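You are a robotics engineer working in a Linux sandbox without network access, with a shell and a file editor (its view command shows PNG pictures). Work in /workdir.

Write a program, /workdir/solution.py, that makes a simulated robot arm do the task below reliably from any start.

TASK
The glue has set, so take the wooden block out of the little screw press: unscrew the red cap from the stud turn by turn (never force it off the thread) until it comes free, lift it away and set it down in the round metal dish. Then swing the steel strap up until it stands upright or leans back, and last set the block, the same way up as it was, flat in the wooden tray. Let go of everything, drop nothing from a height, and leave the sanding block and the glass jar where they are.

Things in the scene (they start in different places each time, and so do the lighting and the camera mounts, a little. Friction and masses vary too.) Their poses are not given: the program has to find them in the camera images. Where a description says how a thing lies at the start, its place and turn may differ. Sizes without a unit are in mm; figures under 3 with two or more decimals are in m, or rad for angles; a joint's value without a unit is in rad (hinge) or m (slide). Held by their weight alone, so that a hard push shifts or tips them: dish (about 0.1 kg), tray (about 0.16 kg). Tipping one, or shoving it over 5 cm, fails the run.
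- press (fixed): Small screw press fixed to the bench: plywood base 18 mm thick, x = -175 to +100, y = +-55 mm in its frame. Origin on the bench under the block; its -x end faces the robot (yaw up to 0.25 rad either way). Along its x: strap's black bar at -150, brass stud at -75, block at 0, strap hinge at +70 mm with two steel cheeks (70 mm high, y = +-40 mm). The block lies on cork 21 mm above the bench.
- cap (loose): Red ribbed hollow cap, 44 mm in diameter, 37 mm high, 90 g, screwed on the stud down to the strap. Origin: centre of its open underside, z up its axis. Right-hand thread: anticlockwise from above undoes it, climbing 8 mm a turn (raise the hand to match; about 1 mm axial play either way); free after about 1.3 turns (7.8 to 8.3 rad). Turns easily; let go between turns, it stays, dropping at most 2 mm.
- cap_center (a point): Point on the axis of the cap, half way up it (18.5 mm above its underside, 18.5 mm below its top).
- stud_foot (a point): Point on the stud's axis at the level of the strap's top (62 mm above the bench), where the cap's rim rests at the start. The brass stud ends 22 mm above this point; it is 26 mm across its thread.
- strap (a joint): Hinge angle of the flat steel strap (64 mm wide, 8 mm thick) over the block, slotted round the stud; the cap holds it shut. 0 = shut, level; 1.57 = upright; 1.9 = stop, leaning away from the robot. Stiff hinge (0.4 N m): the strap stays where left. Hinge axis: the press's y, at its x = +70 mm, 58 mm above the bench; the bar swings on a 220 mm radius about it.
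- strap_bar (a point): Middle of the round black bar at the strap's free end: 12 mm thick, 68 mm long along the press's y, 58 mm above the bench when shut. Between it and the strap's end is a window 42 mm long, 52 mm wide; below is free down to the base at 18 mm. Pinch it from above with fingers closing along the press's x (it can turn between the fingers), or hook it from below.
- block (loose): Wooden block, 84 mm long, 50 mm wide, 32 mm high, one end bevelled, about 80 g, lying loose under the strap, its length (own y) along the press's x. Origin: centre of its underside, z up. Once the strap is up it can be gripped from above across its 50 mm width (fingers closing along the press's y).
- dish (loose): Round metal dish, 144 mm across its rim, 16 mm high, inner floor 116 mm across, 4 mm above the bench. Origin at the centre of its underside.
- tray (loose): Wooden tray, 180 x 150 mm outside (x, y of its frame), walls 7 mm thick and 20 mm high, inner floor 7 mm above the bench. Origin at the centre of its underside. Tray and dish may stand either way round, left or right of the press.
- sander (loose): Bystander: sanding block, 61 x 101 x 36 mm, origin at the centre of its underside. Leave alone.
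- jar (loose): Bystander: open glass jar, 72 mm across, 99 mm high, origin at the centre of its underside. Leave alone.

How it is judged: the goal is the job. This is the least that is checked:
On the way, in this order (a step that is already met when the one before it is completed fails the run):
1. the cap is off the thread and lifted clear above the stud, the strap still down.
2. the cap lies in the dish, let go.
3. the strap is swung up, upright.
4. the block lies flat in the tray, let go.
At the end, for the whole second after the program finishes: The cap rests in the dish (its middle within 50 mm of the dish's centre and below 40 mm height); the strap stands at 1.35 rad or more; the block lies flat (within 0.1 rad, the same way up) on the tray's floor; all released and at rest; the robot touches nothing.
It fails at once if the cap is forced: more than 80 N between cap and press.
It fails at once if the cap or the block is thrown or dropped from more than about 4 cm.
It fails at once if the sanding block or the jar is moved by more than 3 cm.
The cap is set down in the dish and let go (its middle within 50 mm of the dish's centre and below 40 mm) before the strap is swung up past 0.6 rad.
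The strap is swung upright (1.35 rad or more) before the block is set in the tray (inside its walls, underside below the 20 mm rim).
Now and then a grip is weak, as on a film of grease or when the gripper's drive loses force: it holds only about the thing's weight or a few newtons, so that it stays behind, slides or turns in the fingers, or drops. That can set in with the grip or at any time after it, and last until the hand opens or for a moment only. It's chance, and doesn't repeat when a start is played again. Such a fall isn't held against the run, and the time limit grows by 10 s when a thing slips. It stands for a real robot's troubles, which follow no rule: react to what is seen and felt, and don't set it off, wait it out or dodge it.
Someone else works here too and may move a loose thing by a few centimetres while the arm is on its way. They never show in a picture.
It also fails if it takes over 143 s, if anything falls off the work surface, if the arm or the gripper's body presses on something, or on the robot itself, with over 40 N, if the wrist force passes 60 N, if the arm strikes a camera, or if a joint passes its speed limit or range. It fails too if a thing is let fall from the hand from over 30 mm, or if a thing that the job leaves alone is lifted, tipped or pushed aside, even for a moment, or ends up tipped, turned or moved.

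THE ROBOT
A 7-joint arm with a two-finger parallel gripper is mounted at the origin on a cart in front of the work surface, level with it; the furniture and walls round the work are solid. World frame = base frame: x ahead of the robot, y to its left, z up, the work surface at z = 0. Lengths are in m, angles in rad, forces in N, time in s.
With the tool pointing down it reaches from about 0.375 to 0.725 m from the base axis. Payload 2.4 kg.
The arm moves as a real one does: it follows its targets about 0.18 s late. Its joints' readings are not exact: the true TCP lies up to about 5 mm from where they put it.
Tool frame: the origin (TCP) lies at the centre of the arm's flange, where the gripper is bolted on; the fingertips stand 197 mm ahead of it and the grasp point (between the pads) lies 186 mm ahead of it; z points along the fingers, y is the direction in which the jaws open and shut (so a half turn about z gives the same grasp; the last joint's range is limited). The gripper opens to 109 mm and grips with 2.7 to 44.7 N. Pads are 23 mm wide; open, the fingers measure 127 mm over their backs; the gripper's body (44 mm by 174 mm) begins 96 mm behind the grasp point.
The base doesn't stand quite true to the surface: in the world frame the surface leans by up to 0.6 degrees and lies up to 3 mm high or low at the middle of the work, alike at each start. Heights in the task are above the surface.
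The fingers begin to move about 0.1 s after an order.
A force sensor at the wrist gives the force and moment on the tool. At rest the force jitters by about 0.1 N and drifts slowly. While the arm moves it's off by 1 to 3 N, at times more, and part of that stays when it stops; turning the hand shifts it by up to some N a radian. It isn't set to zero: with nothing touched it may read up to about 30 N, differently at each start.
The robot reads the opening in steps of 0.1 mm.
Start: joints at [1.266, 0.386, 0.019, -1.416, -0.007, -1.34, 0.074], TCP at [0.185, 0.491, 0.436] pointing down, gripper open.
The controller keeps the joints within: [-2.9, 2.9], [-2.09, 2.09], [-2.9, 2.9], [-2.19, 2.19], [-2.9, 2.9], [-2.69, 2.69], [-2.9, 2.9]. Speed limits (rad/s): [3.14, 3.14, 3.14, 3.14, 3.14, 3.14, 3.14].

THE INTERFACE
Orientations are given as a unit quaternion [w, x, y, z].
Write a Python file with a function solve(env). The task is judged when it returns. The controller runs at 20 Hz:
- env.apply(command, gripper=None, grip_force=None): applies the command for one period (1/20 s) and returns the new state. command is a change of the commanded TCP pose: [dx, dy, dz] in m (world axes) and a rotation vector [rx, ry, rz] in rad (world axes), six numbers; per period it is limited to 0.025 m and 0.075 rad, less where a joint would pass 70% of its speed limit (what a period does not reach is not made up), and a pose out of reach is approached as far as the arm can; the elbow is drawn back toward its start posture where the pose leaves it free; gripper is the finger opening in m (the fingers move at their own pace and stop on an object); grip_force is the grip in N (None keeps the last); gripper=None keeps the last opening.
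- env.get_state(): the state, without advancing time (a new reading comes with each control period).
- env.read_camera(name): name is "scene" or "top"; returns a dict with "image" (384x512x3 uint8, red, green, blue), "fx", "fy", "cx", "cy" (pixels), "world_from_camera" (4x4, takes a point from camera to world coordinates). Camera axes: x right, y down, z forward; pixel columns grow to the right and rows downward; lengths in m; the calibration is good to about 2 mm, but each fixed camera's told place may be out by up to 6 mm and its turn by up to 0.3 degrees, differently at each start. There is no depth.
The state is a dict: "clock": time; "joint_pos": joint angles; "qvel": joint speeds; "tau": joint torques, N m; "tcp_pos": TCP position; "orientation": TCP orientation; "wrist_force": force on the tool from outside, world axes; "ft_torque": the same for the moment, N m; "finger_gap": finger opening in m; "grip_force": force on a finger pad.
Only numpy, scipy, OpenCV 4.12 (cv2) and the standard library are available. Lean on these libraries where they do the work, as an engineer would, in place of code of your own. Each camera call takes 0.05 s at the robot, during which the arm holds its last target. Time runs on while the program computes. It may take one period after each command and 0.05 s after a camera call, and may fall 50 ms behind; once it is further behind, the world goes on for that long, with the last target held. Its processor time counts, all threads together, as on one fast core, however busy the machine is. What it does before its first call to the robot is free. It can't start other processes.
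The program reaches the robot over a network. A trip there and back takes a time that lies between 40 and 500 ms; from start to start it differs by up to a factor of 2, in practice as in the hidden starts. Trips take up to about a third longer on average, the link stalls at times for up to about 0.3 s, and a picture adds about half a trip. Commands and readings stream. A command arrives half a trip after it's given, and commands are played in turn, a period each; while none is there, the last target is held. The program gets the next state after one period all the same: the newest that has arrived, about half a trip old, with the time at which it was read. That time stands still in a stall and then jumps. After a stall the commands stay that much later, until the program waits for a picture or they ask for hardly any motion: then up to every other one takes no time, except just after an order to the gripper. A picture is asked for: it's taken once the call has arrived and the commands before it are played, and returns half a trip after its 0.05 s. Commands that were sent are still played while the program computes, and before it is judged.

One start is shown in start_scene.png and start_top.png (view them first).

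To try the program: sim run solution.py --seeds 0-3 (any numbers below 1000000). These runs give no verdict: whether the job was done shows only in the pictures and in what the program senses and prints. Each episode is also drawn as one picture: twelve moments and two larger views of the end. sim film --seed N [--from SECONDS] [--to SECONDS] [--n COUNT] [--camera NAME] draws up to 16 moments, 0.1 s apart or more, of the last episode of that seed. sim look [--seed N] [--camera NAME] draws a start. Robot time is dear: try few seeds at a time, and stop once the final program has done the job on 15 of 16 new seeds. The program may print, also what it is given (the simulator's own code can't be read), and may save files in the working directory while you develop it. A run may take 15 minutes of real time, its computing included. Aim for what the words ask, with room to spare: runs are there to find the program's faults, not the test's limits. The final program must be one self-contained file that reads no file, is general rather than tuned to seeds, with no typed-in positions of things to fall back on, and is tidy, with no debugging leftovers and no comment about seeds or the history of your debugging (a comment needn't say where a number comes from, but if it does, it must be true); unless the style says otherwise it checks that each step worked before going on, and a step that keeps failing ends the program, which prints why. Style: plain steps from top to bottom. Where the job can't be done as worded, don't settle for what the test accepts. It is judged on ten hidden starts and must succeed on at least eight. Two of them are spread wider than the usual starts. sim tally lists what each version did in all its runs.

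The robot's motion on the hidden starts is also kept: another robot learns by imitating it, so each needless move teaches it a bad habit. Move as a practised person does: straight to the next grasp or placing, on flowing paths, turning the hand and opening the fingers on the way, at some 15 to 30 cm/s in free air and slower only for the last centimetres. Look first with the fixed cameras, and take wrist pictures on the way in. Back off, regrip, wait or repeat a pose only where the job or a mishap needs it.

View /workdir/start_scene.png

View /workdir/start_top.png

```bash
cd /workdir; ls -la; sim --help; sim run --help; sim look --help; sim film --help; nproc; python3 -V
```

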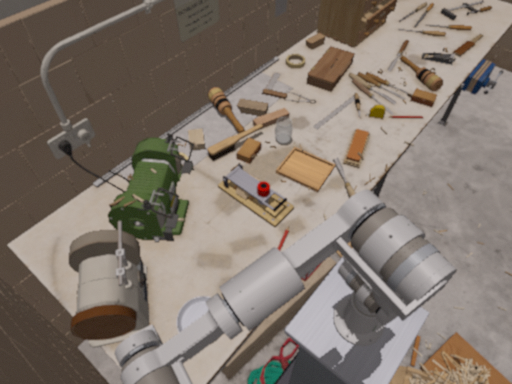

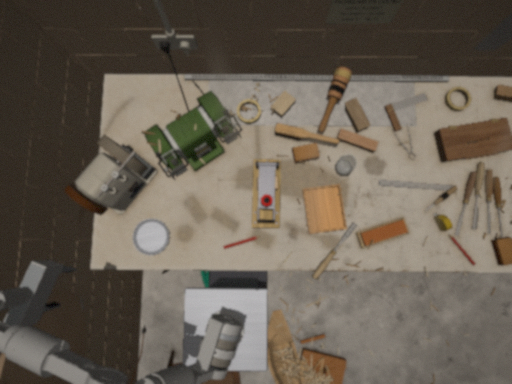

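```text
total 588
drwxr-xr-x  3 agent agent   4096 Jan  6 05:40 .
drwxr-xr-x 23 root  root    4096 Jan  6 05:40 ..
drwxr-xr-x  2 agent agent   4096 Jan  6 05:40 pics
-rw-r--r--  1 agent agent 293682 Jan  1  1970 start_scene.png
-rw-r--r--  1 agent agent 294440 Jan  1  1970 start_top.png
usage: sim [-h] {run,look,film,tally} ...

positional arguments:
  {run,look,film,tally}

options:
  -h, --help            show this help message and exit
usage: sim run [-h] [--seeds SEEDS] [--film] program

positional arguments:
  program

options:
  -h, --help     show this help message and exit
  --seeds SEEDS
  --film
usage: sim look [-h] [--seed SEED] [--camera CAMERA]

options:
  -h, --help       show this help message and exit
  --seed SEED
  --camera CAMERA
usage: sim film [-h] [--seed SEED] [--from START] [--to STOP] [--n N]
                [--camera CAMERA]

options:
  -h, --help       show this help message and exit
  --seed SEED
  --from START
  --to STOP
  --n N
  --camera CAMERA
4
Python 3.13.15
```

```bash
cd /workdir; ls -la . pics; sim tally; for s in 1 2 3; do sim look --seed $s; done; ls pics; python3 -c "import cv2,scipy,numpy;print(cv2.__version__,scipy.__version__,numpy.__version__)"; python3 -c "import matplotlib"
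```

```text
.:
total 588
drwxr-xr-x  3 agent agent   4096 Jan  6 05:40 .
drwxr-xr-x 23 root  root    4096 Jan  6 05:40 ..
drwxr-xr-x  2 agent agent   4096 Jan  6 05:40 pics
-rw-r--r--  1 agent agent 293682 Jan  1  1970 start_scene.png
-rw-r--r--  1 agent agent 294440 Jan  1  1970 start_top.png

pics:
total 8
drwxr-xr-x 2 agent agent 4096 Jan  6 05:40 .
drwxr-xr-x 3 agent agent 4096 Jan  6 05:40 ..
no runs yet
picture: /workdir/pics/look_1.png
picture: /workdir/pics/look_2.png
picture: /workdir/pics/look_3.png
look_1.png
look_2.png
look_3.png
4.12.0 1.16.1 2.3.5
Traceback (most recent call last):
  File "<string>", line 1, in <module>
    import matplotlib
ModuleNotFoundError: No module named 'matplotlib'
```

View /workdir/pics/look_1.png

```bash
cd /workdir; mkdir -p data; cat > grab.py <<'E'
import numpy as np, pickle, time
def solve(env):
    d={}
    s=env.get_state(); t0=s['clock']
    for n in ('top','scene'):
        d[n]=env.read_camera(n)
    d['top2']=env.read_camera('top')
    d['state']=env.get_state()
    print(t0,d['state'])
    for n in ('top','scene'):
        print(n,{k:np.round(v,3).tolist() for k,v in d[n].items() if k!='image'})
    pickle.dump(d,open('data/g_%d.pkl'%(time.time()*1000),'wb'))
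E
time sim run grab.py --seeds 0-3; ls data pics; python3 -c "
import cv2;print(cv2.imread('pics/look_1.png').shape)"
```

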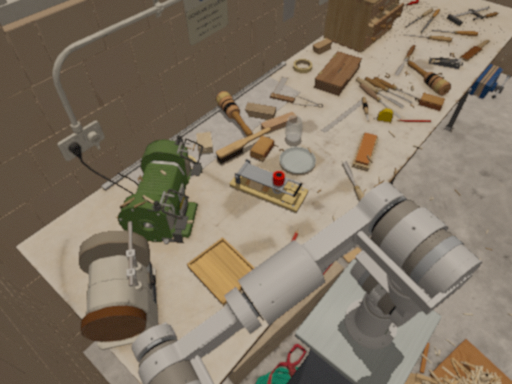

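```text
seed 0: ran (2.85 s)
  peaks (forces smoothed over 0.04 s; joint_speed as a share of its limit): {'wrist_N': 0.03, 'joint_speed': 0.0}
  printed:
    0.0 {'clock': 1.4, 'joint_pos': array([ 1.26367893,  0.38570378,  0.02194078, -1.41925056, -0.00469465,
           -1.33781452,  0.07536378]), 'qvel': array([-5.69418437e-04,  3.05928430e-04,  9.50144790e-04, -4.89920802e-04,
            5.43645442e-04,  7.39293596e-05, -7.76431056e-04]), 'tau': array([ 1.60213155e-01, -2.41250684e+01, -1.05314470e+00,  8.47739916e+00,
           -4.08630653e-01, -9.40865243e-02,  3.11173210e-03]), 'tcp_pos': array([0.18449097, 0.49124682, 0.43466108]), 'orientation': array([-0.00109178,  0.82257582,  0.5686522 , -0.00158163]), 'wrist_force': array([  6.18273175,  11.69309148, -19.70213964]), 'ft_torque': array([ 0.28074894, -0.35760318, -0.12434622]), 'grip_force': 0.0, 'finger_gap': 0.108875}
    top {'fx': 348.874, 'fy': 348.874, 'cx': 258.108, 'cy': 192.03, 'world_from_camera': [[0.003, -0.988, 0.153, 0.319], [-1.0, -0.002, 0.002, -0.111], [-0.002, -0.153, -0.988, 1.375], [0.0, 0.0, 0.0, 1.0]]}
    scene {'fx': 389.644, 'fy': 389.644, 'cx': 253.957, 'cy': 194.091, 'world_from_camera': [[-0.793, -0.456, 0.404, -0.05], [-0.609, 0.622, -0.493, 0.517], [-0.026, -0.637, -0.771, 1.094], [0.0, 0.0, 0.0, 1.0]]}
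seed 1: ran (3.53 s)
  peaks (forces smoothed over 0.04 s; joint_speed as a share of its limit): {'wrist_N': 0.03, 'joint_speed': 0.0}
  printed:
    0.0 {'clock': 2.0, 'joint_pos': array([ 1.26368215,  0.3856987 ,  0.02194157, -1.41924604, -0.00469853,
           -1.33781035,  0.07535562]), 'qvel': array([-2.49751644e-04, -2.59139359e-05,  3.16761107e-04, -1.97271404e-04,
           -8.76453351e-04, -5.51725228e-04, -7.89206243e-05]), 'tau': array([ 1.34919460e-01, -2.41584699e+01, -1.06779968e+00,  8.43942409e+00,
           -3.32277415e-01, -5.25992665e-02,  1.36003366e-02]), 'tcp_pos': array([0.18448977, 0.49124797, 0.43466541]), 'orientation': array([-0.00109472,  0.82257214,  0.56865754, -0.00157514]), 'wrist_force': array([  1.78415065, -11.15343232,  -5.01677797]), 'ft_torque': array([-0.1255356 ,  0.04526167, -0.1310381 ]), 'grip_force': 0.0, 'finger_gap': 0.108875}
    top {'fx': 348.874, 'fy': 348.874, 'cx': 258.108, 'cy': 192.03, 'world_from_camera': [[-0.019, -0.991, 0.129, 0.318], [-1.0, 0.019, -0.002, -0.121], [-0.0, -0.129, -0.992, 1.371], [0.0, 0.0, 0.0, 1.0]]}
    scene {'fx': 389.644, 'fy': 389.644, 'cx': 253.957, 'cy': 194.091, 'world_from_camera': [[-0.76, -0.493, 0.423, -0.034], [-0.649, 0.59, -0.479, 0.535], [-0.014, -0.639, -0.769, 1.097], [0.0, 0.0, 0.0, 1.0]]}
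seed 2: ran (3.03 s)
  peaks (forces smoothed over 0.04 s; joint_speed as a share of its limit): {'wrist_N': 0.03, 'joint_speed': 0.0}
  printed:
    0.0 {'clock': 1.5583, 'joint_pos': array([ 1.26368897,  0.38570176,  0.02194361, -1.41924953, -0.0046908 ,
           -1.33781881,  0.07536576]), 'qvel': array([ 3.88982156e-04, -9.91339539e-05,  4.11690569e-05, -3.40727112e-04,
           -8.04488241e-04, -1.03960696e-03,  6.82379579e-04]), 'tau': array([ 1.73475169e-01, -2.41778651e+01, -1.11018659e+00,  8.46507274e+00,
           -4.02622871e-01, -4.98454957e-02,  7.24160736e-03]), 'tcp_pos': array([0.18448427, 0.4912486 , 0.43466226]), 'orientation': array([-0.00109325,  0.82257303,  0.56865622, -0.00158361]), 'wrist_force': array([ -0.38302032,  -4.26157693, -17.01208862]), 'ft_torque': array([ 0.14795037,  0.22907966, -0.06570673]), 'grip_force': 0.0, 'finger_gap': 0.108875}
    top {'fx': 348.874, 'fy': 348.874, 'cx': 258.108, 'cy': 192.03, 'world_from_camera': [[-0.029, -0.988, 0.149, 0.304], [-1.0, 0.03, 0.007, -0.129], [-0.011, -0.149, -0.989, 1.4], [0.0, 0.0, 0.0, 1.0]]}
    scene {'fx': 389.644, 'fy': 389.644, 'cx': 253.957, 'cy': 194.091, 'world_from_camera': [[-0.767, -0.49, 0.414, -0.055], [-0.642, 0.595, -0.484, 0.516], [-0.009, -0.637, -0.771, 1.103], [0.0, 0.0, 0.0, 1.0]]}
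seed 3: ran (3.04 s)
  peaks (forces smoothed over 0.04 s; joint_speed as a share of its limit): {'wrist_N': 0.03, 'joint_speed': 0.0}
  printed:
    0.0 {'clock': 1.5667, 'joint_pos': array([ 1.26367583,  0.38569429,  0.02194655, -1.41925339, -0.00468414,
           -1.33781146,  0.07535815]), 'qvel': array([-4.15970837e-04, -1.85103359e-04, -8.49894653e-06,  5.16592156e-05,
            1.03007839e-03, -1.15075178e-04,  1.31302003e-04]), 'tau': array([ 1.73428680e-01, -2.41287616e+01, -1.08663966e+00,  8.45517077e+00,
           -3.73738211e-01, -4.87711060e-02,  5.18655304e-03]), 'tcp_pos': array([0.18448833, 0.49124566, 0.43466451]), 'orientation': array([-0.0010996 ,  0.82257426,  0.56865444, -0.00158167]), 'wrist_force': array([ 5.49546886, -0.12400558,  0.47123978]), 'ft_torque': array([ 0.00698262, -0.07015553, -0.03607322]), 'grip_force': 0.0, 'finger_gap': 0.108875}
    top {'fx': 348.874, 'fy': 348.874, 'cx': 258.108, 'cy': 192.03, 'world_from_camera': [[-0.012, -0.991, 0.136, 0.32], [-1.0, 0.013, 0.007, -0.129], [-0.009, -0.136, -0.991, 1.395], [0.0, 0.0, 0.0, 1.0]]}
    scene {'fx': 389.644, 'fy': 389.644, 'cx': 253.957, 'cy': 194.091, 'world_from_camera': [[-0.753, -0.51, 0.416, -0.045], [-0.658, 0.578, -0.483, 0.528], [0.006, -0.637, -0.771, 1.107], [0.0, 0.0, 0.0, 1.0]]}
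4 run
data:
g_1799214856944.pkl
g_1799214857020.pkl
g_1799214857409.pkl
g_1799214857448.pkl

pics:
look_1.png
look_2.png
look_3.png
(384, 512, 3)

real	0m5.962s
user	0m0.027s
sys	0m0.009s
```

```bash
cd /workdir; rm data/*; cat > grab.py <<'E'
import numpy as np, pickle
def solve(env):
    d={n:env.read_camera(n) for n in ('top','scene')}
    k='%d'%(abs(d['top']['world_from_camera'][:3,3].sum())*1e7)
    print('KEY',k,env.get_state()['clock'])
    pickle.dump(d,open('data/k_%s.pkl'%k,'wb'))
E
sim run grab.py --seeds 0-23 > g.log; python3 - <<'E'
import re,os
t=open('g.log').read()
for s,k,c in re.findall(r'seed (\d+):.*?KEY (\d+) (\S+)',t,re.S):
    os.rename(f'data/k_{k}.pkl',f'data/s{s}.pkl'); print(s,c,end='; ')
E
tail -3 g.log
cat > v.py <<'E'
import pickle,cv2,numpy as np
def load(s): return pickle.load(open(f'data/s{s}.pkl','rb'))
def proj(c,P):
    T=c['world_from_camera'];q=(P-T[:3,3])@T[:3,:3]
    return np.stack([c['fx']*q[...,0]/q[...,2]+c['cx'],c['fy']*q[...,1]/q[...,2]+c['cy']],-1)
def ortho(c,z,x0,x1,y0,y1,r):
    X,Y=np.meshgrid(np.arange(x1,x0,-r),np.arange(y1,y0,-r),indexing='ij')
    u=proj(c,np.stack([X,Y,X*0+z],-1)).astype('f')
    return cv2.remap(c['image'],u[...,0],u[...,1],cv2.INTER_CUBIC)
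def tile(L,n):
    L=L+[L[0]*0]*(-len(L)%n)
    return np.vstack([np.hstack(L[i:i+n]) for i in range(0,len(L),n)])
def save(n,i): cv2.imwrite('pics/'+n+'.png',i[...,::-1])
E
python3 -c "
from v import *
save('o',tile([ortho(load(s)['top'],0.01,0.2,0.9,-.65,.65,.003) for s in range(24)],4))
"
```

View /workdir/pics/o.png

```text
0 0.875; 1 1.25; 2 0.9833; 3 0.9917; 4 1.05; 5 0.9667; 6 0.825; 7 0.7333; 8 0.9333; 9 1.0917; 10 0.775; 11 0.7833; 12 0.8167; 13 0.725; 14 0.8083; 15 1.0167; 16 0.8333; 17 0.825; 18 1.225; 19 0.7833; 20 0.7333; 21 0.9167; 22 1.2417; 23 0.7833;   printed:
    KEY 15772560 0.7833
24 run
```

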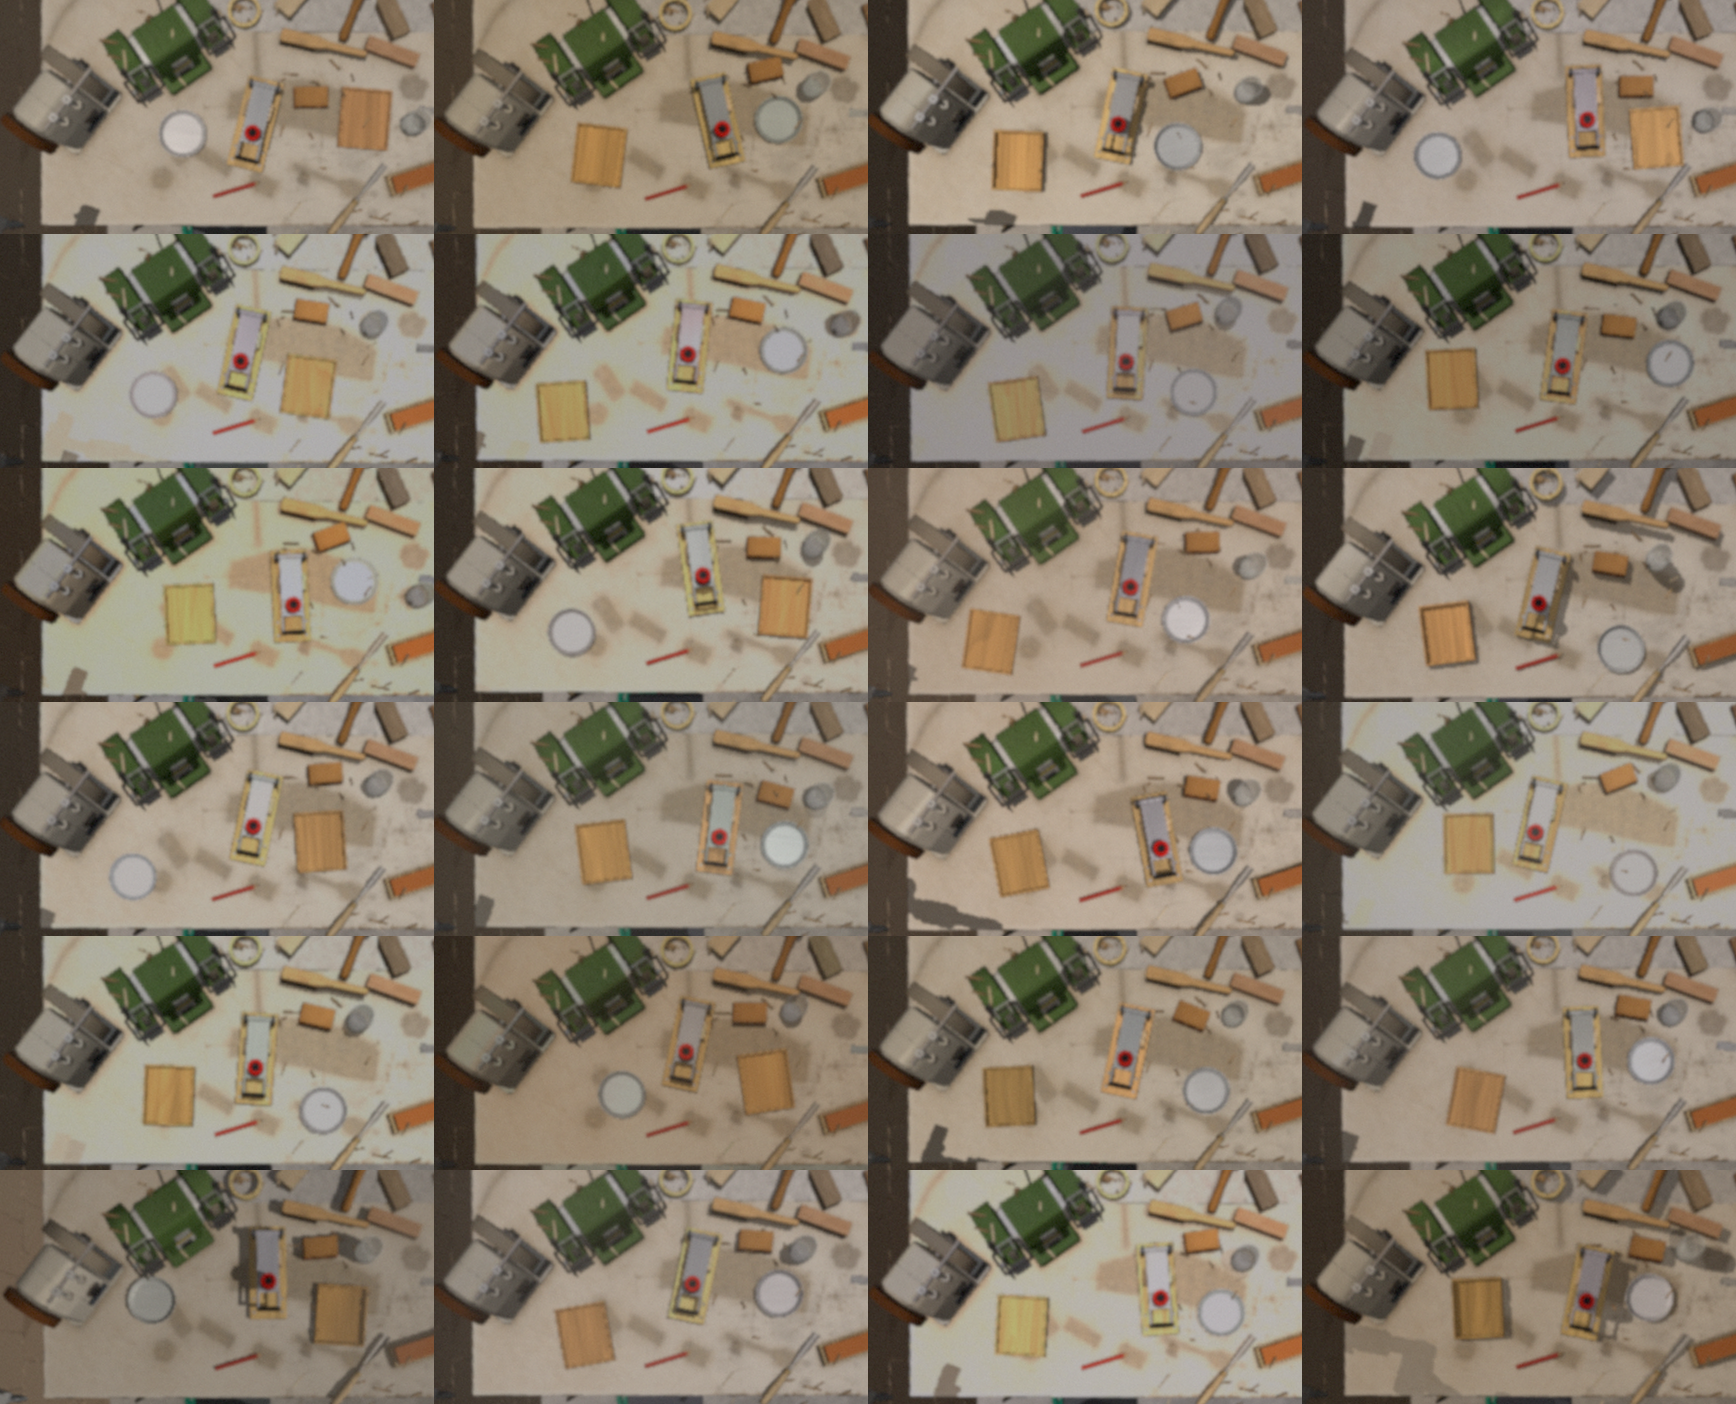

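```bash
cd /workdir; cat > t1.py <<'E'
from v import *
L=[];M=[]
for s in range(24):
    d=load(s);r=[]
    for n in ('top','scene'):
        o=ortho(d[n],0.085,0.3,0.75,-.35,.2,.001).astype('f')
        red=cv2.GaussianBlur((o[...,0]-o[...,1]-np.abs(o[...,1]-o[...,2]))/(o.sum(2)+30),(0,0),12)
        i,j=np.unravel_index(red.argmax(),red.shape);r.append((0.75-i*.001,.2-j*.001,red.max()))
    print(s,np.round(r,3).tolist())
    x,y,_=r[0]
    if s in(0,1,2,6,15,23):
        L.append(ortho(d['top'],0.06,x-.13,x+.2,y-.09,y+.09,.0006)[:549,:299])
        u=proj(d['scene'],np.array([x+.03,y,.05])).astype(int)
        M.append(cv2.resize(d['scene']['image'][u[1]-40:u[1]+40,u[0]-50:u[0]+50],None,fx=6,fy=6,interpolation=cv2.INTER_CUBIC))
save('a',tile(L,6));save('b',tile(M,3))
E
python3 t1.py
```

View /workdir/pics/a.png

View /workdir/pics/b.png

```text
0 [[0.49, -0.108, 0.294], [0.475, -0.1, 0.249]]
1 [[0.5, -0.206, 0.333], [0.502, -0.201, 0.52]]
2 [[0.513, -0.103, 0.304], [0.499, -0.084, 0.532]]
3 [[0.527, -0.198, 0.238], [0.528, -0.188, 0.488]]
4 [[0.507, -0.074, 0.26], [0.51, -0.071, 0.252]]
5 [[0.524, -0.11, 0.249], [0.528, -0.105, 0.529]]
6 [[0.501, -0.124, 0.168], [0.509, -0.118, 0.272]]
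7 [[0.493, -0.129, 0.246], [0.484, -0.123, 0.282]]
8 [[0.478, -0.221, 0.239], [0.485, -0.22, 0.246]]
9 [[0.557, -0.154, 0.259], [0.546, -0.144, 0.502]]
10 [[0.528, -0.134, 0.215], [0.527, -0.131, 0.226]]
11 [[0.481, -0.065, 0.32], [0.48, -0.056, 0.526]]
12 [[0.513, -0.108, 0.24], [0.51, -0.108, 0.34]]
13 [[0.484, -0.199, 0.185], [0.475, -0.196, 0.524]]
14 [[0.452, -0.218, 0.32], [0.451, -0.216, 0.229]]
15 [[0.496, -0.054, 0.151], [0.487, -0.049, 0.501]]
16 [[0.491, -0.115, 0.269], [0.49, -0.096, 0.509]]
17 [[0.536, -0.106, 0.202], [0.543, -0.097, 0.564]]
18 [[0.517, -0.121, 0.285], [0.512, -0.12, 0.257]]
19 [[0.513, -0.192, 0.227], [0.5, -0.189, 0.512]]
20 [[0.553, -0.149, 0.326], [0.55, -0.146, 0.499]]
21 [[0.542, -0.124, 0.199], [0.538, -0.124, 0.49]]
22 [[0.505, -0.22, 0.254], [0.495, -0.21, 0.206]]
23 [[0.494, -0.197, 0.33], [0.487, -0.184, 0.322]]
```

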